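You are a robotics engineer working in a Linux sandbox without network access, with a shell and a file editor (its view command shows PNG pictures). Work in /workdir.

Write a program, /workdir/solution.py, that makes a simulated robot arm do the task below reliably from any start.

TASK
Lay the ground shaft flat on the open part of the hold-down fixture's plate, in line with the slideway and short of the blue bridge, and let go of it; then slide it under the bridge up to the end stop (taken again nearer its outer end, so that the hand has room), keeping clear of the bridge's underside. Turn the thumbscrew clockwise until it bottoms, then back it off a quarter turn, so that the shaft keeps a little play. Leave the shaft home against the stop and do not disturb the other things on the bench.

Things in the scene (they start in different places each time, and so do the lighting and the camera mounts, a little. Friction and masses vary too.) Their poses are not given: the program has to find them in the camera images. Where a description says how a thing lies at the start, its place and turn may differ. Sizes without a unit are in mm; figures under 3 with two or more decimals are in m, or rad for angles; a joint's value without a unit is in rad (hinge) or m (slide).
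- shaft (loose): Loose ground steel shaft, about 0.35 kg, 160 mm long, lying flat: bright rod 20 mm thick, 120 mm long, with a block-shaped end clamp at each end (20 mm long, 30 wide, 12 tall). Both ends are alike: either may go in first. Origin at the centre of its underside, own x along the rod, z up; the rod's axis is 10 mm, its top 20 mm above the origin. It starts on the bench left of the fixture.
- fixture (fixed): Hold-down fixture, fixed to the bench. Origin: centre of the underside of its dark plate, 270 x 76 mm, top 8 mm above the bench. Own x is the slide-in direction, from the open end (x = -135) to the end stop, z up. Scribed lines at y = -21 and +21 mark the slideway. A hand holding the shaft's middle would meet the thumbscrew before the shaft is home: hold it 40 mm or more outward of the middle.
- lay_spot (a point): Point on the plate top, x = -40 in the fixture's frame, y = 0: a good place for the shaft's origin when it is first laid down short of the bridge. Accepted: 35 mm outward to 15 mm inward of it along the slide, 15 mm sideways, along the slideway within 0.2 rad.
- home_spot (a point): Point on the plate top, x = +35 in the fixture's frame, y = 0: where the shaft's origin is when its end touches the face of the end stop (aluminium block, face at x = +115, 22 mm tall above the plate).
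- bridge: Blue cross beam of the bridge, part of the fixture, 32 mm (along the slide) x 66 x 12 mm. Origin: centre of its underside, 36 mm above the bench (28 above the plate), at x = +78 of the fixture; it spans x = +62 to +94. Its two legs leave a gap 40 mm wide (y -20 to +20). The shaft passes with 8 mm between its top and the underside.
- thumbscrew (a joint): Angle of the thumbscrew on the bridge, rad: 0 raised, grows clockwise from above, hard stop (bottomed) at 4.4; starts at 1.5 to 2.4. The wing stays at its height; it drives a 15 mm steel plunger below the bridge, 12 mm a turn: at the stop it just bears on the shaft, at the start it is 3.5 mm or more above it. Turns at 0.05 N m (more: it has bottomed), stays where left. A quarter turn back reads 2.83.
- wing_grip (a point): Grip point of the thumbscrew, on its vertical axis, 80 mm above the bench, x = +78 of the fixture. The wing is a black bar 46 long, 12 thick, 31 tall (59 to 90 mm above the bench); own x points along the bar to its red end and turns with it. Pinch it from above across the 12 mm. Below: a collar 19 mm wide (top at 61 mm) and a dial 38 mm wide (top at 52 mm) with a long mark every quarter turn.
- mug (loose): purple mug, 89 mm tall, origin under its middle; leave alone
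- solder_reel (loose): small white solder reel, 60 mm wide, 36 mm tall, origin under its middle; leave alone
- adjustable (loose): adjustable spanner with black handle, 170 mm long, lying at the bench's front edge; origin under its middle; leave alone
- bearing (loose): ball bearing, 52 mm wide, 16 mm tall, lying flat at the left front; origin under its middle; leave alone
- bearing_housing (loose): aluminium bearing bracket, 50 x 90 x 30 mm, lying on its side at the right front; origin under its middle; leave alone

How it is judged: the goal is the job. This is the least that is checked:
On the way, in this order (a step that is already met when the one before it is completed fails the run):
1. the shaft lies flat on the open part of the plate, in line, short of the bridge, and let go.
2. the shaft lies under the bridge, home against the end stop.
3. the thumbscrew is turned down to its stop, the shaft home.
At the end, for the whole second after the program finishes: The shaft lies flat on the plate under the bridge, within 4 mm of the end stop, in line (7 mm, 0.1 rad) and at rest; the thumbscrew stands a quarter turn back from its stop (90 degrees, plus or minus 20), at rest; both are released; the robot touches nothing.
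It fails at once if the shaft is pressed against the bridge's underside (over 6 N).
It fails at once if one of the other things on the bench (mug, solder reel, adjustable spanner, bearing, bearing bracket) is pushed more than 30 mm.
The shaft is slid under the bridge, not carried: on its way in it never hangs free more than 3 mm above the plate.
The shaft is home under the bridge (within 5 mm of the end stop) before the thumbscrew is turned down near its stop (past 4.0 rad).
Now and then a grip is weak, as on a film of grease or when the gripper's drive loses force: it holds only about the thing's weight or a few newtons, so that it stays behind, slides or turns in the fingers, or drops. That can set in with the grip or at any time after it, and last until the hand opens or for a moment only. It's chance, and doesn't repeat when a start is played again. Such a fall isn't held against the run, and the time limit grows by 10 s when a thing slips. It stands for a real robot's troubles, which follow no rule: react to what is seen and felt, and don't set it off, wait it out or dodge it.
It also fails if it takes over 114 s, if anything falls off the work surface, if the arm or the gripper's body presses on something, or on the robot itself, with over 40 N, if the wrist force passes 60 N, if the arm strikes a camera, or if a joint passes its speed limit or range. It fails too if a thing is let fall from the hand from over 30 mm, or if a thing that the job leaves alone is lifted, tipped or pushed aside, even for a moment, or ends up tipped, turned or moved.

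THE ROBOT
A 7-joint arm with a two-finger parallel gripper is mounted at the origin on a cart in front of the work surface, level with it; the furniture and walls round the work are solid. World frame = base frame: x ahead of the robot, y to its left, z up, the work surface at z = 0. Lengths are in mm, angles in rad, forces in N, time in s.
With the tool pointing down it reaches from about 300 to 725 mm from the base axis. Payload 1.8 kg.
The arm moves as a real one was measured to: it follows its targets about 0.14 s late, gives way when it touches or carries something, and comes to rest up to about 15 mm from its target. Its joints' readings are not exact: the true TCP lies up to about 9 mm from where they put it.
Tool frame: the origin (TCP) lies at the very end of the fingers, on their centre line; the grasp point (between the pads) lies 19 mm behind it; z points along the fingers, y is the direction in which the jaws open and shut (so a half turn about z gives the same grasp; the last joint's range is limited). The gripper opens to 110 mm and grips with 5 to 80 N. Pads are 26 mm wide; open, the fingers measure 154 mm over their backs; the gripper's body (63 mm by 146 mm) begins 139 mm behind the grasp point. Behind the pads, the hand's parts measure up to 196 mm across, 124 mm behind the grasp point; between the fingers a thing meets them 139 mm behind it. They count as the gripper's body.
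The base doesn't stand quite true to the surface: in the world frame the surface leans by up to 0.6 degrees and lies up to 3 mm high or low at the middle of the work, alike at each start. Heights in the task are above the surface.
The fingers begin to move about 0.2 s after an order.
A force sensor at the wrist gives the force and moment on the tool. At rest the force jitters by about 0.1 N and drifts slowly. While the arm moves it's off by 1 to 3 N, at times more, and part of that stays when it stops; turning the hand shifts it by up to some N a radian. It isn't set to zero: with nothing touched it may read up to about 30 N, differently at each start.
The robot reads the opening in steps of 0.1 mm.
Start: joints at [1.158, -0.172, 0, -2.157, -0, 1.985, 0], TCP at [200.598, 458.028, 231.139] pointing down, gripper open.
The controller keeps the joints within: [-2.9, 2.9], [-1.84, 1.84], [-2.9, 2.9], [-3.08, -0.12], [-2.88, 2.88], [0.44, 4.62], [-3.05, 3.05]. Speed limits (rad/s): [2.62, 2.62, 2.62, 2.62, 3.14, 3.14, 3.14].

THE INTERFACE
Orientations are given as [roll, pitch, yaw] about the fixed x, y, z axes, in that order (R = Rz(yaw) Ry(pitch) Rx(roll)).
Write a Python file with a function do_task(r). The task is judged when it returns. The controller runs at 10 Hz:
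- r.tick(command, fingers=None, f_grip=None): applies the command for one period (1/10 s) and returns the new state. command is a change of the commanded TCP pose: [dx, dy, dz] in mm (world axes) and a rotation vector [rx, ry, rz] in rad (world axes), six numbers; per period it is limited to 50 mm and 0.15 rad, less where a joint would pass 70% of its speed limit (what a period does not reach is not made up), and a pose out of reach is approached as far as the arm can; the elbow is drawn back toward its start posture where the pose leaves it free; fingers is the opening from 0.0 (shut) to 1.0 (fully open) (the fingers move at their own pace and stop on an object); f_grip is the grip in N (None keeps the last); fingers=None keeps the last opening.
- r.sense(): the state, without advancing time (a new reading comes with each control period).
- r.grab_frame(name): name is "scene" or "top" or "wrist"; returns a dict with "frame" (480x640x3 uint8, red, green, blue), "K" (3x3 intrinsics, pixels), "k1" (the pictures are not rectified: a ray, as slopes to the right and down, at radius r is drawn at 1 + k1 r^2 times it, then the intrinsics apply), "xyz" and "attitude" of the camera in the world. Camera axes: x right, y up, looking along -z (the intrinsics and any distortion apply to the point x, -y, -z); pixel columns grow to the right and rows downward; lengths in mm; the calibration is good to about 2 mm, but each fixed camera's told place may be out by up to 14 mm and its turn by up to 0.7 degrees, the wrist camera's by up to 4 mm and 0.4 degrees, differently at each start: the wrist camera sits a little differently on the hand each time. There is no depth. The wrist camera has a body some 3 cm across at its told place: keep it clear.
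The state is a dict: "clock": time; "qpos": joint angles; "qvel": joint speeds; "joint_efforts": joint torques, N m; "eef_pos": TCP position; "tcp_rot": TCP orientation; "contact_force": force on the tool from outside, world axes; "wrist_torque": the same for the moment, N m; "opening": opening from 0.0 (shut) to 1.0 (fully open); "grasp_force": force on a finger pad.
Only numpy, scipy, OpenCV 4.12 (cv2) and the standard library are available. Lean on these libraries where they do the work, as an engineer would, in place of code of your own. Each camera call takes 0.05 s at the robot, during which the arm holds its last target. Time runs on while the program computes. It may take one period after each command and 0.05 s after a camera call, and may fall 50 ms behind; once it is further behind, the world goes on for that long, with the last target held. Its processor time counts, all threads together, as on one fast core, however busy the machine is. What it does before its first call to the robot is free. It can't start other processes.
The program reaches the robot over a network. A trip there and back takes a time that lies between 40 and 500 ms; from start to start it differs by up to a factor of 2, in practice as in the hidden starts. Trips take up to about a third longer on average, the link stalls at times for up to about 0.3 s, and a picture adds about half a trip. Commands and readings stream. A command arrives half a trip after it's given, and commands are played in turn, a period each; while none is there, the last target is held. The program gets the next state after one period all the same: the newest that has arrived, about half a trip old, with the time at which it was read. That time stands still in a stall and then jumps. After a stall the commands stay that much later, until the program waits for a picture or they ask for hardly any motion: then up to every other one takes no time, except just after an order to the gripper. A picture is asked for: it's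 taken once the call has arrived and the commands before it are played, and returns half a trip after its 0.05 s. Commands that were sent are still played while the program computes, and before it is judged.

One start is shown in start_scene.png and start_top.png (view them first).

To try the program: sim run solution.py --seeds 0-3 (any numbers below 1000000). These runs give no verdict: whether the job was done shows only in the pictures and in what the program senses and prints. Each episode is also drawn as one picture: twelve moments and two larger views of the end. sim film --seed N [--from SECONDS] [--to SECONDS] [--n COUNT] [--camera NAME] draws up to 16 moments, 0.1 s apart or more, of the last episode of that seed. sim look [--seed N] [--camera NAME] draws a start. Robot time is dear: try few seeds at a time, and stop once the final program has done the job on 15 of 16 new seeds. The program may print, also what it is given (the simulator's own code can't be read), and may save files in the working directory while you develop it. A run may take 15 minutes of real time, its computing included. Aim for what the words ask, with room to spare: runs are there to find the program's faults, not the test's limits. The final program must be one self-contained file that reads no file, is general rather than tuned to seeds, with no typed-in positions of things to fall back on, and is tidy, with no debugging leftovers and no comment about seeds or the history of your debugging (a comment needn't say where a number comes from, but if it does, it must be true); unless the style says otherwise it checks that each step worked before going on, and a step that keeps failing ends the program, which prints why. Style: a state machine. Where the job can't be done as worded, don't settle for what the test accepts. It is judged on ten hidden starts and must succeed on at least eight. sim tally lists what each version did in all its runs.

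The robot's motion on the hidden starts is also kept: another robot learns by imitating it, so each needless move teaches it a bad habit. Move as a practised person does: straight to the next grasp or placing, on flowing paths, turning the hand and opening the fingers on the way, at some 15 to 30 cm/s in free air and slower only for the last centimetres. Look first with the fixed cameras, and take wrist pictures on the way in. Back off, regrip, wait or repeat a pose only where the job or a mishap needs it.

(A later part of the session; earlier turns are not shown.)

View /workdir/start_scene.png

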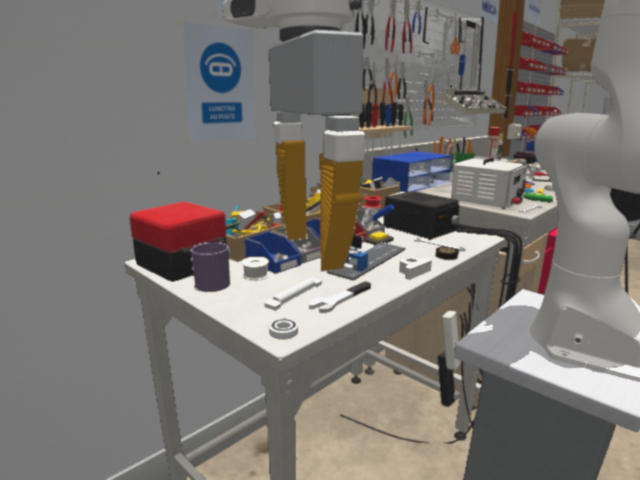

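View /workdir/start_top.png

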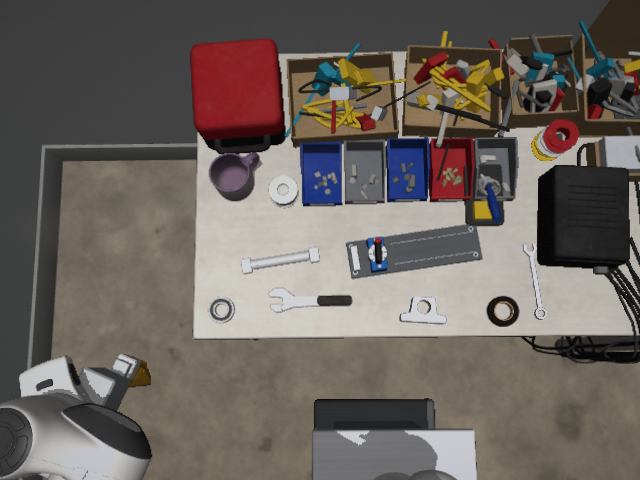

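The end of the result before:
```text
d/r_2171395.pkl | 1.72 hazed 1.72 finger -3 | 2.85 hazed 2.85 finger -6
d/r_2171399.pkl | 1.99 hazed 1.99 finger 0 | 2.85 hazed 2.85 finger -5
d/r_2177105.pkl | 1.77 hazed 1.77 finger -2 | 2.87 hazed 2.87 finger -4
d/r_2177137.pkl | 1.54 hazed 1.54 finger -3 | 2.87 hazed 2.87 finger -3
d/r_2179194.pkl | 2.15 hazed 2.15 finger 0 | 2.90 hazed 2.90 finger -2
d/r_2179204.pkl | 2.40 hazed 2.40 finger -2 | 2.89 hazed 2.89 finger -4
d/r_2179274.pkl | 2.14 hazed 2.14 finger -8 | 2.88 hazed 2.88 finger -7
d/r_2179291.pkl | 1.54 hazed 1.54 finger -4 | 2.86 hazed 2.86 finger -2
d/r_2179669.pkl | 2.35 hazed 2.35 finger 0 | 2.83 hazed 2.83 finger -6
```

```bash
cd /workdir; sim run solution.py --seeds 200-207 | tee f2.txt | grep -vE '^ +[0-9.]+ s  |^  printed|drawn'
```

```text
seed 200: ran (28.1 s, 0.42 s of it while the program computed)
  peaks (forces smoothed over 0.04 s; joint_speed as a share of its limit): {'wrist_N': 6.24, 'joint_speed': 0.51}
    done: shaft 1.0 mm from the stop, thumbscrew at 2.86 rad
seed 201: ran (33.27 s, 0.84 s of it while the program computed)
  peaks (forces smoothed over 0.04 s; joint_speed as a share of its limit): {'wrist_N': 8.02, 'joint_speed': 0.51}
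             the shaft slipped out of the hand
    done: shaft 0.8 mm from the stop, thumbscrew at 2.87 rad
seed 202: ran (28.82 s, 0.52 s of it while the program computed)
  peaks (forces smoothed over 0.04 s; joint_speed as a share of its limit): {'wrist_N': 7.96, 'joint_speed': 0.41}
    done: shaft 0.7 mm from the stop, thumbscrew at 2.86 rad
seed 203: ran (4.58 s, 0.82 s of it while the program computed)
  peaks (forces smoothed over 0.04 s; joint_speed as a share of its limit): {'wrist_N': 0.05, 'joint_speed': 0.0}
             the shaft does not show in the top camera
             the shaft does not show in the top camera
             the shaft does not show in the top camera
             the shaft does not show in the top camera
             the shaft does not show in the top camera
    stopped: step 'survey' keeps failing: the shaft does not show in the top camera
seed 204: ran (27.91 s, 0.48 s of it while the program computed)
  peaks (forces smoothed over 0.04 s; joint_speed as a share of its limit): {'wrist_N': 6.16, 'joint_speed': 0.53}
    done: shaft 0.5 mm from the stop, thumbscrew at 2.86 rad
seed 205: ran (28.79 s, 0.57 s of it while the program computed)
  peaks (forces smoothed over 0.04 s; joint_speed as a share of its limit): {'wrist_N': 9.81, 'joint_speed': 0.46}
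    done: shaft 0.5 mm from the stop, thumbscrew at 2.88 rad
seed 206: ran (29.65 s, 0.63 s of it while the program computed)
  peaks (forces smoothed over 0.04 s; joint_speed as a share of its limit): {'wrist_N': 10.66, 'joint_speed': 0.41}
    done: shaft 0.2 mm from the stop, thumbscrew at 2.88 rad
seed 207: ran (28.2 s, 0.52 s of it while the program computed)
  peaks (forces smoothed over 0.04 s; joint_speed as a share of its limit): {'wrist_N': 11.29, 'joint_speed': 0.41}
    done: shaft 1.3 mm from the stop, thumbscrew at 2.86 rad
8 run
```

```bash
cd /workdir && sim look --seed 203 --camera top; grep -n "def spot_shaft" -A75 src/a_vis.py; cat t5.py
```

```text
picture: /workdir/pics/look_31.png
269:def spot_shaft(view, fixture, centre, reach):
270-    """The shaft's rough pose in the top view, sought on the bare, light bench only."""
271-    light = view.colour.min(axis=2)
272-    bench = np.percentile(view.plan(light, fixture[:3], 200, 4.0), 70)
273-    clutter = cv2.morphologyEx((light < 0.7 * bench).astype(np.uint8), cv2.MORPH_OPEN, np.ones((5, 5)))
274-    view.hidden = cv2.dilate(clutter, np.ones((5, 5)))
275-    score, x, y, yaw = view.search(shaft_edges(0), centre + [0, 0, 11], reach, ALL_YAWS, 2.0)
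276-    return np.r_[x, y, centre[2], yaw, 0, 0] if score > 0.4 else None
277-
278-
279-def locate_fixture(view, guess, reach):
280-    """The fixture's pose in a wrist view, sought within `reach` of the guess; None if not seen."""
281-    if reach:
282-        # The plate's long sides give the line of the slide, the blue beam the place along it.
283-        sides = edges(rectangle(-135, 135, 38, PLATE_TOP, DARK_INSIDE)[::2], 3)
284-        _, x, y, yaw = view.search(sides, guess[:3] + [0, 0, PLATE_TOP], (0, reach), around(guess[3], 0.05), 1.0)
285-        guess = np.r_[x, y, guess[2], yaw, 0, 0]
286-        shifts = np.arange(-reach - 22, reach + 23)
287-        strip = to_world(guess, list(product(SCREW_X + shifts, (-31, -27, -22, 22, 27, 31), [48])))
288-        blue = map_coordinates(view.blue, view.project(strip).T[::-1], order=1).reshape(len(shifts), -1)
289-        beam = np.correlate(blue.mean(axis=1), np.r_[[-1] * 6, [0.5] * 33, [-1] * 6])
290-        guess[:3] = to_world(guess, [np.argmax(beam) - reach, 0, 0])
291-    pose, share = view.fit(FIXTURE_EDGES, guess, np.array([10, 10, 10, .05, .01, .005]), (7, 4, 2, 2))
292-    return pose if share > 0.58 else None
293-
294-
295-def locate_shaft(view, centre, reach, yaws, step, rises, least_share):
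296-    """The shaft's pose in a wrist view, sought on levels this far above `centre`; None if not seen."""
297-    _, x, y, yaw, z = max((*view.search(shaft_edges(0), centre + [0, 0, rise + 11], reach, yaws, step),
298-                           centre[2] + rise) for rise in rises)
299-    guess = np.r_[x, y, z, yaw, 0, 0]
300-    pose, share = view.fit(shaft_edges(SHAFT_BEVEL, to_local(guess, view.eye)), guess,
301-                           np.array([10, 10, 10, .1, .005, 1e-4]), (4, 3, 2, 2))
302-    return pose if share > least_share else None
303-
304-
305-def locate_shaft_on_plate(view, fixture):
306-    """The [x, y, yaw] in the fixture's frame of a shaft on the slideway; None if not seen there."""
307-    view.hide(to_world(fixture, list(product((62, 94), (-33, 33), (PLATE_TOP, 48)))))        # bridge
308-    view.hide(to_world(fixture, list(product((56, 100), (-22, 22), (52, 90)))))              # thumbscrew
309-    view.hide(to_world(fixture, list(product((114, 130), (-26, 26), (PLATE_TOP, 30)))))      # end stop
310-    _, x, y, yaw = view.search(shaft_edges(0), to_world(fixture, [-12, 0, PLATE_TOP + 11]), (56, 15),
311-                               around(fixture[3], 0.1), 1.0)
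312-    place = to_local(fixture, [x, y, fixture[2] + PLATE_TOP])
313-    guess = np.r_[to_world(fixture, [*place[:2], PLATE_TOP]), yaw, fixture[4:]]
314-    pose, share = view.fit(shaft_edges(0, to_local(guess, view.eye)), guess,
315-                           np.array([10, 10, .1, .1, 1e-4, 1e-4]), (4, 2, 2))
316-    return np.r_[to_local(fixture, pose[:3])[:2], pose[3] - fixture[3]] if share > 0.35 else None
317-
318-
319-def screw_angle(view, fixture):
320-    """The thumbscrew's angle, from where the wing's red end shows; None if it does not."""
321-    reach = 30
322-    red, green, blue = cv2.split(view.plan(view.colour, to_world(fixture, [SCREW_X, 0, 84]), reach, 1.0))
323-    redness = red - green - np.abs(green - blue)        # not above zero for grey, blue or the orange fingers
324-    rows, columns = np.nonzero(redness > max(10, 0.4 * redness.max()))
325-    if len(rows) < 15:
326-        return None
327-    return (fixture[3] - np.arctan2(rows.mean() - reach, columns.mean() - reach)) % (2 * np.pi)
328-
329-
import vt
from vt import *
View.fit=vt._fit
from multiprocessing import Pool
f=pickle.load(open(glob.glob('d/p_*')[0],'rb'))['top']
V=[View(dict(f,frame=cv2.imread(n)[...,::-1])) for n in ['pics/look_%d.png'%i for i in [*range(1,7),*range(14,31)]]+['start_top.png']]
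F=[spot_fixture(v) for v in V]
def run(p):
    vt.EPS,vt.BLUR,rim=p;out=[]
    for v,fx in zip(V,F):
        spot_shaft(v,fx,fx[:3],4);Y=np.arange(0,np.pi,np.pi/60);c=np.array([fx[0],fx[1]+300,11]);m=shaft_edges(rim)
        a=v.search(m,c,180,Y,2);P=np.r_[a[1:3],0,a[3],0,0]
        cv2.fillConvexPoly(v.hidden,v.project(to_world(P,[[90,22,11],[90,-22,11],[-90,-22,11],[-90,22,11]])).astype('i4'),1)
        b=v.search(m,c,180,Y,2);out.append((a[0],b[0]))
    return p,np.array(out)
np.set_printoptions(precision=2)
for p,o in Pool(4).imap(run,[(e,b,r) for e in (.006,.012,.025) for b in (.3,.8) for r in (0,.75)]): print(p,'min best %.2f max false %.2f min margin %.2f'%(o[:,0].min(),o[:,1].max(),(o[:,0]-o[:,1]).min()))
```

View /workdir/pics/look_31.png

```bash
cd /workdir && cat solution.py; cat vt.py
```

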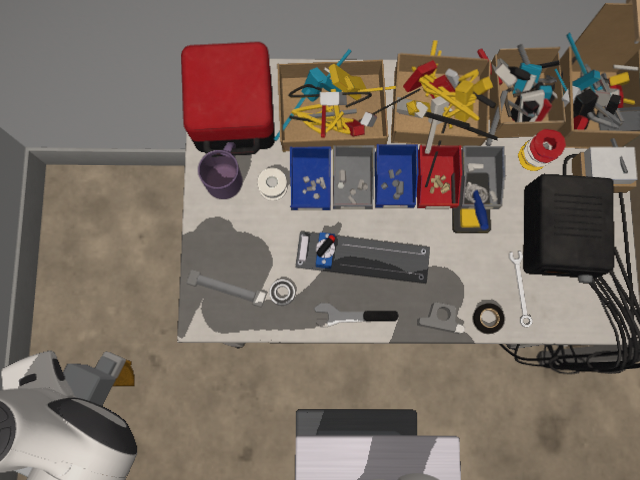

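```text
"""Lay the shaft on the fixture, slide it home under the bridge and set the thumbscrew.

A state machine (class Job) on top of a friction-compensating path follower (class Arm) and
edge-model fitting in the camera pictures (class View). Lengths in mm, angles in rad.
A thing's pose is [x, y, z, yaw, pitch, roll] of its origin; the hand's is [x, y, z, yaw].
"""
from collections import Counter, deque, namedtuple
from itertools import product

import cv2
import numpy as np
from scipy.ndimage import gaussian_filter1d, map_coordinates
from scipy.optimize import least_squares
from scipy.spatial.transform import Rotation

FULL_GAP = 110.0
PAD_HALF_WIDTH = 13.0
TIP_UNSEEN = 2.9                                # the fingers touch this far beyond their visible ends
ROD_THICKNESS = 20.0
SHAFT_BEVEL = 0.75                              # shows dark against the bench, light against the plate
SHAFT_WEIGHT = 3.4
PLATE_TOP = 8.0
LAY_X, HOME_X, SCREW_X = -40.0, 35.0, 78.0      # along the fixture
WING_THICKNESS = 12.0
SCREW_STOP = 4.4
SCREW_SET = SCREW_STOP - np.pi / 2
ALL_YAWS = np.arange(0, np.pi, np.pi / 60)


def wrap(angle, period=2 * np.pi):
    return (angle + period / 2) % period - period / 2


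def around(yaw, spread):
    return yaw + np.linspace(-spread, spread, 2 * round(spread / 0.025) + 1)


def attitude(pose):
    return Rotation.from_euler("xyz", pose[:2:-1]).as_matrix()


def to_world(pose, points):
    return np.asarray(points) @ attitude(pose).T + pose[:3]


def to_local(pose, points):
    return (np.asarray(points) - pose[:3]) @ attitude(pose)


# ---------------------------------------------------------------------------- vision

# What shows along an edge; "inside" is to the left of its direction, seen from above.
STEP, MOSTLY_BRIGHT, DARK_INSIDE, BLUE_INSIDE, BRIGHT_LINE = range(5)
Edges = namedtuple("Edges", "points tangents kinds")


def edges(lines, spacing):
    """Sample lines of (start, end, kind), keeping off their ends."""
    rows = []
    for start, end, kind in lines:
        start, span = np.array(start, float), np.subtract(end, start)
        length = np.linalg.norm(span)
        for along in np.linspace(2, length - 2, max(3, round(length / spacing))):
            rows.append((start + span * along / length, span / length, kind))
    return Edges(*map(np.array, zip(*rows)))


def joined(*models):
    return Edges(*map(np.concatenate, zip(*models)))


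def rectangle(x0, x1, half_width, z, kind):
    corners = [(x0, -half_width, z), (x1, -half_width, z), (x1, half_width, z), (x0, half_width, z)]
    return [(corners[i], corners[(i + 1) % 4], kind) for i in range(4)]


def shaft_edges(rim, eye=(0, 0, 1e4)):
    """The end clamps' tops and the rod, less a dark rim, for an eye given in the shaft's frame."""
    radius = ROD_THICKNESS / 2 - 0.4
    front = rectangle(60, 80 - rim, 15 - rim, 12, MOSTLY_BRIGHT)[:3]
    rear = [(np.multiply(a, [-1, -1, 1]), np.multiply(b, [-1, -1, 1]), kind) for a, b, kind in front]
    bearing, distance = np.arctan2(eye[1], eye[2] - 10), np.hypot(eye[1], eye[2] - 10)
    rod = []
    for side in (1, -1):
        angle = bearing + side * np.arccos(radius / distance)
        y, z = radius * np.sin(angle), 10 + radius * np.cos(angle)
        rod.append(((54 * side, y, z), (-54 * side, y, z), STEP))
    return joined(edges(front + rear, 2), edges(rod, 6))


def fixture_edges():
    """The plate, its scribed lines and the beam's top, less what the stop and the dial cover."""
    outline = rectangle(-135, 135, 38, PLATE_TOP, DARK_INSIDE) + rectangle(62, 94, 33, 48, BLUE_INSIDE)
    scribed = [((-115, y, PLATE_TOP), (45, y, PLATE_TOP), BRIGHT_LINE) for y in (-21, 21)]
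    model = joined(edges(outline[::2] + scribed, 4), edges(outline[1::2], 1.5))
    x, y, z = model.points.T
    covered = (z > PLATE_TOP) & (np.abs(y) < 20) | (x > 130) & (np.abs(y) < 29)
    return Edges(*(part[~covered] for part in model))


FIXTURE_EDGES = fixture_edges()


class View:
    """One picture with its camera. `hidden` marks the pixels to leave out of account."""

    def __init__(self, shot):
        self.colour = shot["frame"].astype(np.float32)
        self.grey = self.colour.mean(axis=2)
        self.blue = np.maximum(self.colour[..., 2] - self.colour[..., 0], 0)
        self.K, self.k1 = np.asarray(shot["K"]), shot["k1"]
        self.eye = np.array(shot["xyz"], float)
        self.axes = Rotation.from_euler("xyz", shot["attitude"]).as_matrix()
        self.hidden = np.zeros(self.grey.shape, np.uint8)

    def project(self, points):
        local = (points - self.eye) @ self.axes
        slopes = local[..., :2] / local[..., 2:] * [-1, 1]
        slopes *= 1 + self.k1 * np.sum(slopes ** 2, axis=-1, keepdims=True)
        return slopes * np.diag(self.K)[:2] + self.K[:2, 2]

    def hide(self, corners):
        """Leave out of account what lies behind the convex body with these corners."""
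        cv2.fillConvexPoly(self.hidden, cv2.convexHull(self.project(corners).astype(np.int32)), 1)

    def plan(self, image, centre, reach, step):
        """The image as seen from straight above on the level of `centre`: columns x, rows y."""
        ticks = np.arange(-(reach // step), reach // step + 1) * step
        x, y = np.meshgrid(ticks, ticks)
        pixels = self.project(np.dstack([x, y, 0 * x]) + centre).astype(np.float32)
        return cv2.remap(image, pixels, None, cv2.INTER_LINEAR, borderMode=cv2.BORDER_REPLICATE)

    def search(self, model, centre, reach, yaws, step):
        """The (score, x, y, yaw) at which a flat model's edges show best.

        It is sought within `reach` of `centre`: one distance, or two, along and across the model.
        """
        cells = np.round(model.points[:, :2] / step).astype(int)
        half = np.abs(cells).max(axis=0)
        # Template and picture both count an edge across x as +1 and one along x as -1.
        template = np.zeros(2 * half[::-1] + 1, np.float32)
        np.add.at(template, tuple((cells + half).T[::-1]), (1 - 2 * model.tangents[:, 0] ** 2) / len(cells))
        span = (np.broadcast_to(reach, 2) // step).astype(int)
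        size = tuple(map(int, 2 * (half + span) + 1))
        extent = np.hypot(*(half + span + 2)) * step
        plan = np.log(self.plan(self.grey, centre, extent, step) + 10)
        shown = 1 - self.plan(self.hidden, centre, extent, step).astype(np.float32)
        dx, dy = (cv2.Sobel(plan, -1, order, 1 - order, scale=1 / 8) * shown for order in (1, 0))
        tensor = np.dstack([dx * dx - dy * dy, 2 * dx * dy]) / (dx * dx + dy * dy + 0.012 ** 2)[..., None]
        found = []
        for yaw in yaws:
            turn = Rotation.from_euler("z", yaw).as_matrix()[:2, :2]
            warp = np.column_stack([turn, len(plan) // 2 - turn @ (half + span)])
            across = cv2.transform(tensor, np.array([[np.cos(2 * yaw), np.sin(2 * yaw)]]))
            across = cv2.warpAffine(across, warp, size, flags=cv2.INTER_LINEAR | cv2.WARP_INVERSE_MAP)
            _, peak, _, cell = cv2.minMaxLoc(cv2.matchTemplate(across, template, cv2.TM_CCORR))
            found.append((peak, *(centre[:2] + turn @ (np.array(cell) - span) * step), yaw))
        return max(found)

    def find_edges(self, pixels, normals, kinds, reach, faint):
        """For each model point: how far along its normal the edge lies, how clear it is (a half
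        at the contrast `faint`), and whether it is in sight."""
        ticks = np.arange(-reach - 3, reach + 3.01, 0.25)
        where = (pixels[:, None] + ticks[:, None] * normals[:, None]).T[::-1]
        grey, blue = (map_coordinates(image, where, order=1, mode="nearest").T
                      for image in (self.grey, self.blue))
        rise = 4 * gaussian_filter1d(grey, 2.5, order=1)
        response = np.choose(kinds[:, None], [
            np.abs(rise), np.abs(rise), rise, -4 * gaussian_filter1d(blue, 2.5, order=1),
            -16 * gaussian_filter1d(grey, 4, order=2)]) / (grey.mean(axis=1, keepdims=True) + 10)
        peaks = (response >= np.roll(response, 1, 1)) & (response >= np.roll(response, -1, 1))
        clarity = np.clip(response, 0, None) / (np.abs(response) + faint) * peaks * (np.abs(ticks) <= reach)
        clarity[(kinds == MOSTLY_BRIGHT)[:, None] & (rise > 0)] *= 0.5     # shade can reverse it
        pick = np.argmax(clarity * np.exp(-0.5 * (ticks / reach) ** 2), axis=1)
        seen = ~map_coordinates(self.hidden, where, order=0, cval=1).any(axis=0)
        return ticks[pick], clarity[np.arange(len(pick)), pick] * seen, seen

    def fit(self, model, guess, spread, reaches, faint=0.025):
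        """Refine a pose known to about `spread`, seeking edges within these reaches (pixels) in turn.

        Also returns the share of visible edges that agree, lengthwise or crosswise, whichever is less.
        """
        pose = guess
        for reach in reaches:
            pixels = self.project(to_world(pose, model.points))
            along = self.project(to_world(pose, model.points + model.tangents)) - pixels
            normals = along[:, ::-1] * [-1, 1] / np.linalg.norm(along, axis=1, keepdims=True)
            shift, clarity, seen = self.find_edges(pixels, normals, model.kinds, reach, faint)

            def misses(trial):
                return np.sum((self.project(to_world(trial, model.points)) - pixels) * normals, axis=1) - shift

            def residuals(trial):
                miss = clarity * misses(trial) / (reach / 4)
                softened = reach / 4 * np.sign(miss) * np.sqrt(np.log1p(miss ** 2))     # Cauchy loss
                return np.r_[softened, (trial - guess) / spread]

            pose = least_squares(residuals, pose, x_scale=spread, max_nfev=8).x
        agree = (np.abs(misses(pose)) < 1.3) & (clarity > 0.25)
        lengthwise = np.abs(model.tangents[:, 0]) > 0.5
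        return pose, min(agree[way].sum() / max(seen[way].sum(), way.sum() / 6)
                         for way in (lengthwise, ~lengthwise))


def finger_outline(gap):
    """Each pad's end and its far side, in the tool's frame."""
    half, lines = PAD_HALF_WIDTH, []
    for y in (gap / 2, -gap / 2):
        corners = [(half, y, -TIP_UNSEEN), (-half, y, -TIP_UNSEEN), (-half, y, -38)][::1 if y > 0 else -1]
        lines += [(a, b, DARK_INSIDE) for a, b in zip(corners, corners[1:])]
    return edges(lines, 1.5)


class WristCamera:
    """Wrist views, corrected for the camera's true seat, which is found from the fingertips."""

    def __init__(self, arm):
        self.arm = arm
        view = View(arm.picture("wrist"))
        view.grey = view.colour[..., 2]                 # the orange fingers are darkest in blue
        told = np.r_[arm.state["eef_pos"], arm.state["tcp_rot"][::-1]]
        seen, share = view.fit(finger_outline(arm.gap), told, np.array([8, 8, 8, .01, 1e-4, 1e-4]),
                               (12, 8, 4, 2, 2), faint=0.15)
        if share < 0.7:
            seen = told
        self.seat = to_local(seen, view.eye), attitude(seen).T @ view.axes
        self.correction = ((to_world(told, self.seat[0]) - view.eye) @ view.axes,
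                           view.axes.T @ attitude(told) @ self.seat[1])

    def look(self):
        view = View(self.arm.picture("wrist"))
        view.eye += view.axes @ self.correction[0]
        view.axes = view.axes @ self.correction[1]
        bodies = [[(x, side * (self.arm.gap / 2 + out), z) for x in (-15, 15)
                   for out, z in ((-1, -2), (3, -2), (-1, -140), (30, -140))] for side in (1, -1)]
        bodies.append(list(product((-23, 23), (-90, 90), (-158,))))             # the gripper's body
        if self.arm.load:
            bodies.append(list(product((-85, 85), (-16, 16), (-16, 4))))        # the carried shaft
        for corners in bodies:
            view.hide((corners - self.seat[0]) @ self.seat[1] @ view.axes.T + view.eye)
        return view


def spot_fixture(view):
    """The fixture's rough pose in the top view: a dark plate with a blue beam near one end."""
    centre, reach, step = np.array([510.0, 0.0, PLATE_TOP]), 330, 3.0     # search window: the arm's reach
    plan = view.plan(view.colour, centre, reach, step)
    grey = plan.mean(axis=2)
    dark = (grey < 0.62 * np.percentile(grey, 80)).astype(np.float32)
    blue = (plan[..., 2] > 1.6 * plan[..., 0] + 15).astype(np.float32)
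    middle, best = len(plan) // 2, (-np.inf, None)

    def mean(image, length, width):
        return cv2.blur(image, (round(length / step) | 1, round(width / step) | 1), borderType=cv2.BORDER_CONSTANT)

    for yaw in np.arange(0, 2 * np.pi, np.pi / 36):
        warp = cv2.getRotationMatrix2D((middle, middle), np.degrees(yaw), 1)
        plate, beam = (cv2.warpAffine(image, warp, dark.shape) for image in (dark, blue))
        score = 2.5 * mean(plate, 270, 76) - 1.8 * mean(plate, 294, 100) - mean(beam, 270, 76) \
            + 0.4 * np.roll(mean(beam, 32, 66), -round(SCREW_X / step), axis=1)
        _, peak, _, cell = cv2.minMaxLoc(score)
        if peak > best[0]:
            place = (cv2.invertAffineTransform(warp) @ [*cell, 1] - middle) * step + centre[:2]
            best = (peak, np.r_[place, 0, wrap(yaw), 0, 0])
    pose, share = view.fit(FIXTURE_EDGES, best[1], np.array([10, 10, .1, .1, 1e-4, 1e-4]), (5, 3, 2))
    return pose if share > 0.4 else None


def spot_shaft(view, fixture, centre, reach):
    """The shaft's rough pose in the top view, sought on the bare, light bench only."""
    light = view.colour.min(axis=2)
    bench = np.percentile(view.plan(light, fixture[:3], 200, 4.0), 70)
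    clutter = cv2.morphologyEx((light < 0.7 * bench).astype(np.uint8), cv2.MORPH_OPEN, np.ones((5, 5)))
    view.hidden = cv2.dilate(clutter, np.ones((5, 5)))
    score, x, y, yaw = view.search(shaft_edges(0), centre + [0, 0, 11], reach, ALL_YAWS, 2.0)
    return np.r_[x, y, centre[2], yaw, 0, 0] if score > 0.4 else None


def locate_fixture(view, guess, reach):
    """The fixture's pose in a wrist view, sought within `reach` of the guess; None if not seen."""
    if reach:
        # The plate's long sides give the line of the slide, the blue beam the place along it.
        sides = edges(rectangle(-135, 135, 38, PLATE_TOP, DARK_INSIDE)[::2], 3)
        _, x, y, yaw = view.search(sides, guess[:3] + [0, 0, PLATE_TOP], (0, reach), around(guess[3], 0.05), 1.0)
        guess = np.r_[x, y, guess[2], yaw, 0, 0]
        shifts = np.arange(-reach - 22, reach + 23)
        strip = to_world(guess, list(product(SCREW_X + shifts, (-31, -27, -22, 22, 27, 31), [48])))
        blue = map_coordinates(view.blue, view.project(strip).T[::-1], order=1).reshape(len(shifts), -1)
        beam = np.correlate(blue.mean(axis=1), np.r_[[-1] * 6, [0.5] * 33, [-1] * 6])
        guess[:3] = to_world(guess, [np.argmax(beam) - reach, 0, 0])
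    pose, share = view.fit(FIXTURE_EDGES, guess, np.array([10, 10, 10, .05, .01, .005]), (7, 4, 2, 2))
    return pose if share > 0.58 else None


def locate_shaft(view, centre, reach, yaws, step, rises, least_share):
    """The shaft's pose in a wrist view, sought on levels this far above `centre`; None if not seen."""
< truncated lines 297-569 >
...eturn view
        raise Failure("the fixture does not show in the wrist camera")

    def lower(self, *legs):
        """Bring the open fingers down astride something; False if they land on anything first."""
        arm, rest, goal = self.arm, self.arm.force[2], legs[-1][0]

        def touching():
            nonlocal rest
            if abs(arm.pose[3] - goal[3]) > 0.2:        # turning the hand shifts the reading
                rest = arm.force[2]
            return arm.force[2] - rest > 7

        arm.move(*legs, until=touching)
        arm.hold(0.7, lambda: touching() or apart(arm.pose, goal) < 2.2)
        if touching():
            arm.relax()
            if arm.pose[2] > goal[2] + 7:
                return False
            arm.move((arm.target + 2 * UP, 50))
        return True

    def pinch(self, thickness, grip):
        """Shut the fingers, anew if they grip feebly; True if they hold something of this thickness."""
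        arm, gaps = self.arm, deque([np.inf], maxlen=2)

        def stopped():
            gaps.append(arm.gap)
            return arm.gap < STRADDLE_GAP - 8 and abs(gaps[0] - gaps[1]) < 0.5 and arm.state["grasp_force"] > 1

        for tries_left in (1, 0):
            arm.trimmed[:] = 0
            arm.set_gap(0, grip)
            arm.hold(1.5, stopped)
            arm.relax()
            if not -PAD_GIVE < arm.gap - thickness < 2:
                return False
            if not tries_left or arm.hold(0.3, lambda: arm.state["grasp_force"] > grip / 2):
                return True
            print("         the grip is weak: taking hold again")
            self.release()

    def release(self, gap=STRADDLE_GAP):
        arm = self.arm
        arm.load = 0.0
        arm.set_gap(gap)
        if not arm.hold(2.0, lambda: arm.gap > gap - 8):
            raise Failure("the fingers do not open")
        arm.trimmed[:] = 1

    def dropped(self):
        return self.arm.gap < ROD_THICKNESS - PAD_GIVE - 2

    # ------------------------------------------------------------------ the shaft

    def survey(self):
        """Find the fixture and the shaft with the top camera."""
        view = View(self.arm.picture("top"))
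        first_time = self.shaft is None
        fixture = spot_fixture(view)
        if fixture is None:
            return self.mishap("the fixture does not show in the top camera", self.survey)
        offset, reach = (300, 180) if first_time else (130, 300)        # left of the fixture
        shaft = spot_shaft(view, fixture, fixture[:3] + [0, offset, 0], reach)
        if shaft is None:
            return self.mishap("the shaft does not show in the top camera", self.survey)
        self.fixture, self.shaft, self.from_top = fixture, shaft, True
        return self.approach

    def approach(self):
        """Go above the shaft, lined up with it, and find it exactly."""
        arm, shaft = self.arm, self.shaft
        yaws = [yaw for yaw in wrap(shaft[3], np.pi) + np.pi * np.arange(-1, 3)
                if abs(wrist_angle(shaft, yaw)) < WRIST_RANGE - 0.1]
        yaw = min(yaws, key=lambda y: abs(y - arm.target[3]) + abs(y - self.fixture[3]))
        arm.set_gap(LOOK_GAP)
        arm.move((np.r_[shaft[:2], self.fixture[2] + CLEAR_HEIGHT, yaw], 300))
        seen = locate_shaft(self.camera.look(), shaft[:3], 40, around(yaw, 0.075), 1.0, (-6, 0, 6, 12), 0.35)
        if seen is None:
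            return self.mishap("the shaft is not where it was seen", self.search)
        if self.from_top:
            self.fixture[:3] += seen[:3] - shaft[:3]
        self.shaft, self.from_top = seen, False
        return self.pick

    def pick(self):
        """Take the shaft by its middle."""
        arm = self.arm
        grasp = self.shaft[:4] + self.pick_height * UP
        arm.set_gap(STRADDLE_GAP)
        if not self.lower((grasp + 85 * UP, 160), (grasp + 20 * UP, 220), (grasp, 70)):
            return self.mishap("the fingers landed on something", self.search)
        if not self.pinch(ROD_THICKNESS, SHAFT_GRIP):
            self.pick_height = 0.0
            return self.mishap("the fingers did not shut on the rod", self.search)
        self.held_at = np.clip(arm.pose[2] - self.shaft[2], 0, TIP_CLEARANCE + 1.5)
        return self.carry

    def carry(self):
        """Over the thumbscrew to above the open part of the plate."""
        arm = self.arm
        arm.load = SHAFT_WEIGHT
        arm.trimmed[:] = 1
        if arm.move((self.lifted(), 220), (self.on_fixture(LAY_X, 0, CLEAR_HEIGHT), 300),
                    overlap=0.35, until=self.dropped):
            return self.mishap("the shaft slipped out of the hand", self.search)
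        self.see_fixture(35)
        return self.lay

    def lay(self):
        """Lower the shaft until the plate takes its weight, and let go."""
        arm = self.arm
        spot = self.on_fixture(LAY_X, 0, PLATE_TOP + self.held_at)
        rest = arm.force[2]

        def height():
            return arm.pose[2] - spot[2]

        def down():
            # Higher up, one end of a shaft that has tipped in the fingers is pressed level.
            return self.dropped() or arm.force[2] - rest > (SHAFT_WEIGHT + 0.5 if height() < 4 else 14)

        if not arm.move((spot + 25 * UP, 200), (spot - 2 * UP, 60), until=down):
            arm.trimmed[2] = 0
            arm.creep(-15 * UP, 1.5, down)
        if self.dropped():
            return self.mishap("the shaft slipped out of the hand", self.search)
        arm.relax()
        if height() > 15 or not down():
            return self.mishap("the shaft did not come down on the plate", self.carry)
        self.release()
        return self.check_laid

    def check_laid(self):
        """Move toward the shaft's outer end and see how it lies."""
        x, y, _ = to_local(self.fixture, self.arm.pose[:3])
        self.arm.move((self.on_fixture(x - OUTER_GRIP, y, PLATE_TOP + TIP_CLEARANCE), 120))
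        view = self.see_fixture()
        self.on_plate = locate_shaft_on_plate(view, self.fixture)
        if self.on_plate is None or np.any(np.abs(self.on_plate - [LAY_X - 8, 0, 0]) > [20, 10, 0.12]):
            return self.mishap("the shaft does not lie in line on the open plate", self.search)
        return self.regrip

    def regrip(self):
        """Take the lying shaft near its outer end."""
        x, y, yaw = self.on_plate
        grasp = self.on_fixture(x - OUTER_GRIP, y - OUTER_GRIP * yaw, PLATE_TOP + TIP_CLEARANCE, yaw)
        if apart(self.arm.target, grasp) > 3 and not self.lower((grasp, 100)):
            return self.mishap("the fingers landed on something", self.check_home)
        if not self.pinch(ROD_THICKNESS, SHAFT_GRIP):
            return self.mishap("the fingers did not shut on the rod", self.check_home)
        return self.slide

    def slide(self):
        """Slide the shaft along the middle of the slideway until it meets the stop."""
        arm = self.arm
        x = self.on_plate[0]
        start = to_local(self.fixture, arm.pose[:3])
        end, z = start[0] + HOME_X - x, start[2] - 0.5
        inward = np.r_[attitude(self.fixture)[:, 0], 0]
        rest, places = arm.force, deque([-np.inf] * 4, maxlen=4)

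        def push():
            return (rest - arm.force) @ inward[:3]

        def stopped():
            places.append(self.hand_x())
            stalled = places[-1] - places[0] < 0.5 and push() > 3
            return stalled or push() > 6 or places[-1] > end + 5

        at_legs = -30 < x < -14             # too near the bridge to be lined up on the way
        arm.trimmed[[0, 1, 5]] = 1
        if not arm.move((self.on_fixture(start[0] - 12 * at_legs, 0, z), 60),
                        (self.on_fixture(end + 3, 0, z), 70), until=lambda: push() > 9):
            arm.trimmed[:] = 0
            arm.creep(15 * inward, 2.0, stopped)
        arm.relax()
        if self.hand_x() > end + 4.5:
            return self.mishap("the fingers slid along the rod", self.step_back)
        return self.check_home

    def step_back(self):
        """Let go and move outward, to bring the end of a shaft that stayed behind into view."""
        self.release()
        self.arm.move((self.on_fixture(self.hand_x() - 45, 0, PLATE_TOP + TIP_CLEARANCE), 120))
        return self.check_home

    def check_home(self):
        """Let go and see where the shaft is, and how the thumbscrew stands."""
        self.release()
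        view = self.see_fixture()
        self.screw = screw_angle(view, self.fixture)
        self.on_plate = locate_shaft_on_plate(view, self.fixture)
        if self.on_plate is None:
            return self.mishap("the shaft does not show on the slideway", self.check_home)
        if np.any(np.abs(self.on_plate - [HOME_X, 0, 0]) > [2.5, 5.5, 0.07]):
            return self.mishap(f"the shaft is not home, {HOME_X - self.on_plate[0]:.1f} mm short", self.regrip)
        if self.screw is None:
            return self.mishap("the wing's red end does not show", self.look_at_wing)
        return self.take_wing

    def search(self):
        """Look for a lost shaft below the hand, or else with the top camera."""
        arm = self.arm
        lost_at = arm.pose
        self.release()
        arm.move((np.r_[lost_at[:2], self.lifted()[2], arm.target[3]], 200))
        arm.set_gap(FULL_GAP)
        arm.hold(1.0, lambda: arm.gap > FULL_GAP - 2)
        seen = locate_shaft(self.camera.look(), np.r_[arm.pose[:2], self.fixture[2]], 140,
                            ALL_YAWS, 1.5, (0, PLATE_TOP), 0.55)
        if seen is None:
            arm.move((self.lifted(self.lookout[2]), 250), (self.lookout, 300))
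            return self.survey
        self.shaft = seen
        return self.approach

    # ------------------------------------------------------------------ the thumbscrew

    def screw_in_hand(self):
        return self.screw_zero - self.arm.pose[3]

    def wing_slipped(self):
        """The wing cannot turn in the fingers without prising them apart."""
        return not -PAD_GIVE < self.arm.gap - WING_THICKNESS < 2

    def at_screw_angle(self, angle):
        return np.r_[self.arm.target[:3], self.screw_zero - angle]

    def look_at_wing(self):
        """Go above the wing for a better view of it."""
        self.arm.move((self.lifted(), 220), (self.on_fixture(SCREW_X - 20, 0, CLEAR_HEIGHT + 10), 200))
        return self.check_screw

    def take_wing(self):
        """Pinch the wing the way round that leaves the wrist room for the whole turn."""
        arm = self.arm
        axis = self.on_fixture(SCREW_X, 0, WING_HEIGHT)
        most = wrist_angle(axis, 0) + WRIST_RANGE
        furthest = SCREW_SET if self.bottomed else SCREW_STOP + 0.1
        zeros = [zero for zero in self.fixture[3] + np.pi * np.arange(-1, 3)
                 if wrist_angle(axis, zero - max(furthest, self.screw)) < WRIST_RANGE]
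        # Where the wrist falls a little short, the shutting fingers turn the wing into line.
        self.screw_zero = min(zeros, key=lambda zero: abs(zero - self.screw - arm.target[3])
                              + 8 * max(0, zero - self.screw - most))
        grasp = np.r_[axis[:3], min(self.screw_zero - self.screw, most)]
        above = CLEAR_HEIGHT - 10
        if not self.lower((self.lifted(above), 220), (grasp + (above - WING_HEIGHT) * UP, 220), (grasp, 90)):
            return self.mishap("the fingers landed on the wing", self.check_screw)
        if not self.pinch(WING_THICKNESS, WING_GRIP):
            return self.mishap("the fingers did not shut on the wing", self.check_screw)
        return self.back_off if self.bottomed else self.tighten

    def tighten(self):
        """Turn clockwise, slowly at the end, until the stop is felt."""
        arm = self.arm
        readings = [(-np.inf, arm.twist)]

        def resisted():
            # The reading drifts as the hand turns: only its rise over the last bit of turn counts.
            before = [twist for angle, twist in readings if angle < self.screw_in_hand() - 0.12]
            return arm.twist - before[-1] > 0.25

        def ended():
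            readings.append((self.screw_in_hand(), arm.twist))
            return resisted() or self.wing_slipped()

        if not arm.move((self.at_screw_angle(SCREW_STOP), 100), until=ended):
            arm.creep(-0.12 * TURN, 1.5, ended)
        if self.wing_slipped():
            return self.mishap("the wing turned in the fingers", self.check_screw)
        if not resisted() or abs(self.screw_in_hand() - SCREW_STOP) > 0.15:
            return self.mishap(f"the stop was not met as expected, at {self.screw_in_hand():.2f} rad",
                               self.check_screw)
        self.bottomed = True
        arm.relax()
        return self.back_off

    def back_off(self):
        """Turn back to a quarter turn from the stop."""
        arm = self.arm
        if arm.move((self.at_screw_angle(SCREW_SET), 100), until=self.wing_slipped):
            return self.mishap("the wing turned in the fingers", self.check_screw)
        arm.hold(0.8, lambda: abs(self.screw_in_hand() - SCREW_SET) < 0.04)
        return self.check_screw

    def check_screw(self):
        """Let go, rise clear and see how the thumbscrew stands."""
        self.release(STRADDLE_GAP + 12)
        self.arm.move((self.lifted(CLEAR_HEIGHT + 10), 160))
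        view = self.see_fixture()
        self.screw = screw_angle(view, self.fixture)
        if self.screw is None:
            return self.mishap("the wing's red end does not show", self.look_at_wing)
        if not self.bottomed or abs(self.screw - SCREW_SET) > 0.2:
            return self.take_wing
        shaft = locate_shaft_on_plate(view, self.fixture)
        short = HOME_X - (self.on_plate if shaft is None else shaft)[0]
        if short > 4:
            raise Failure(f"the shaft has moved {short:.1f} mm off the stop")
        print(f"done: shaft {short:.1f} mm from the stop, thumbscrew at {self.screw:.2f} rad")
        return None


def do_task(r):
    try:
        Job(r).run()
    except Failure as why:
        print(f"stopped: {why}")
import pickle,glob,time,types
exec(open('src/a_vis.py').read())
np.set_printoptions(precision=3,suppress=True,linewidth=200)
_fit=View.fit
def fit(self,model,*a,**k):
    p,s=_fit(self,model,*a,**k);print('   fit',p,'%.2f'%s);self.__dict__.setdefault('drawn',[]).append(self.project(to_world(p,model.points)));return p,s
View.fit=fit
def draw(v,box,z):
    x0,y0,x1,y1=box
    im=cv2.resize((255*(v.colour[y0:y1,x0:x1,::-1]/255)**.7).astype('u1'),None,fx=z,fy=z,interpolation=cv2.INTER_CUBIC)
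    h=cv2.resize(v.hidden[y0:y1,x0:x1],im.shape[1::-1]);im[h>0,0]=120
    for d in getattr(v,'drawn',[]):
        for p in d: cv2.circle(im,tuple(np.round((p-[x0,y0]+.5)*z-.5).astype(int).tolist()),1,(0,255,0),-1)
    return im
def cam(f,s):
    arm=types.SimpleNamespace(state=s,load=s['opening']<.2,gap=s['opening']*110,robot=types.SimpleNamespace(grab_frame=lambda n:f,sense=lambda:s));return arm
```

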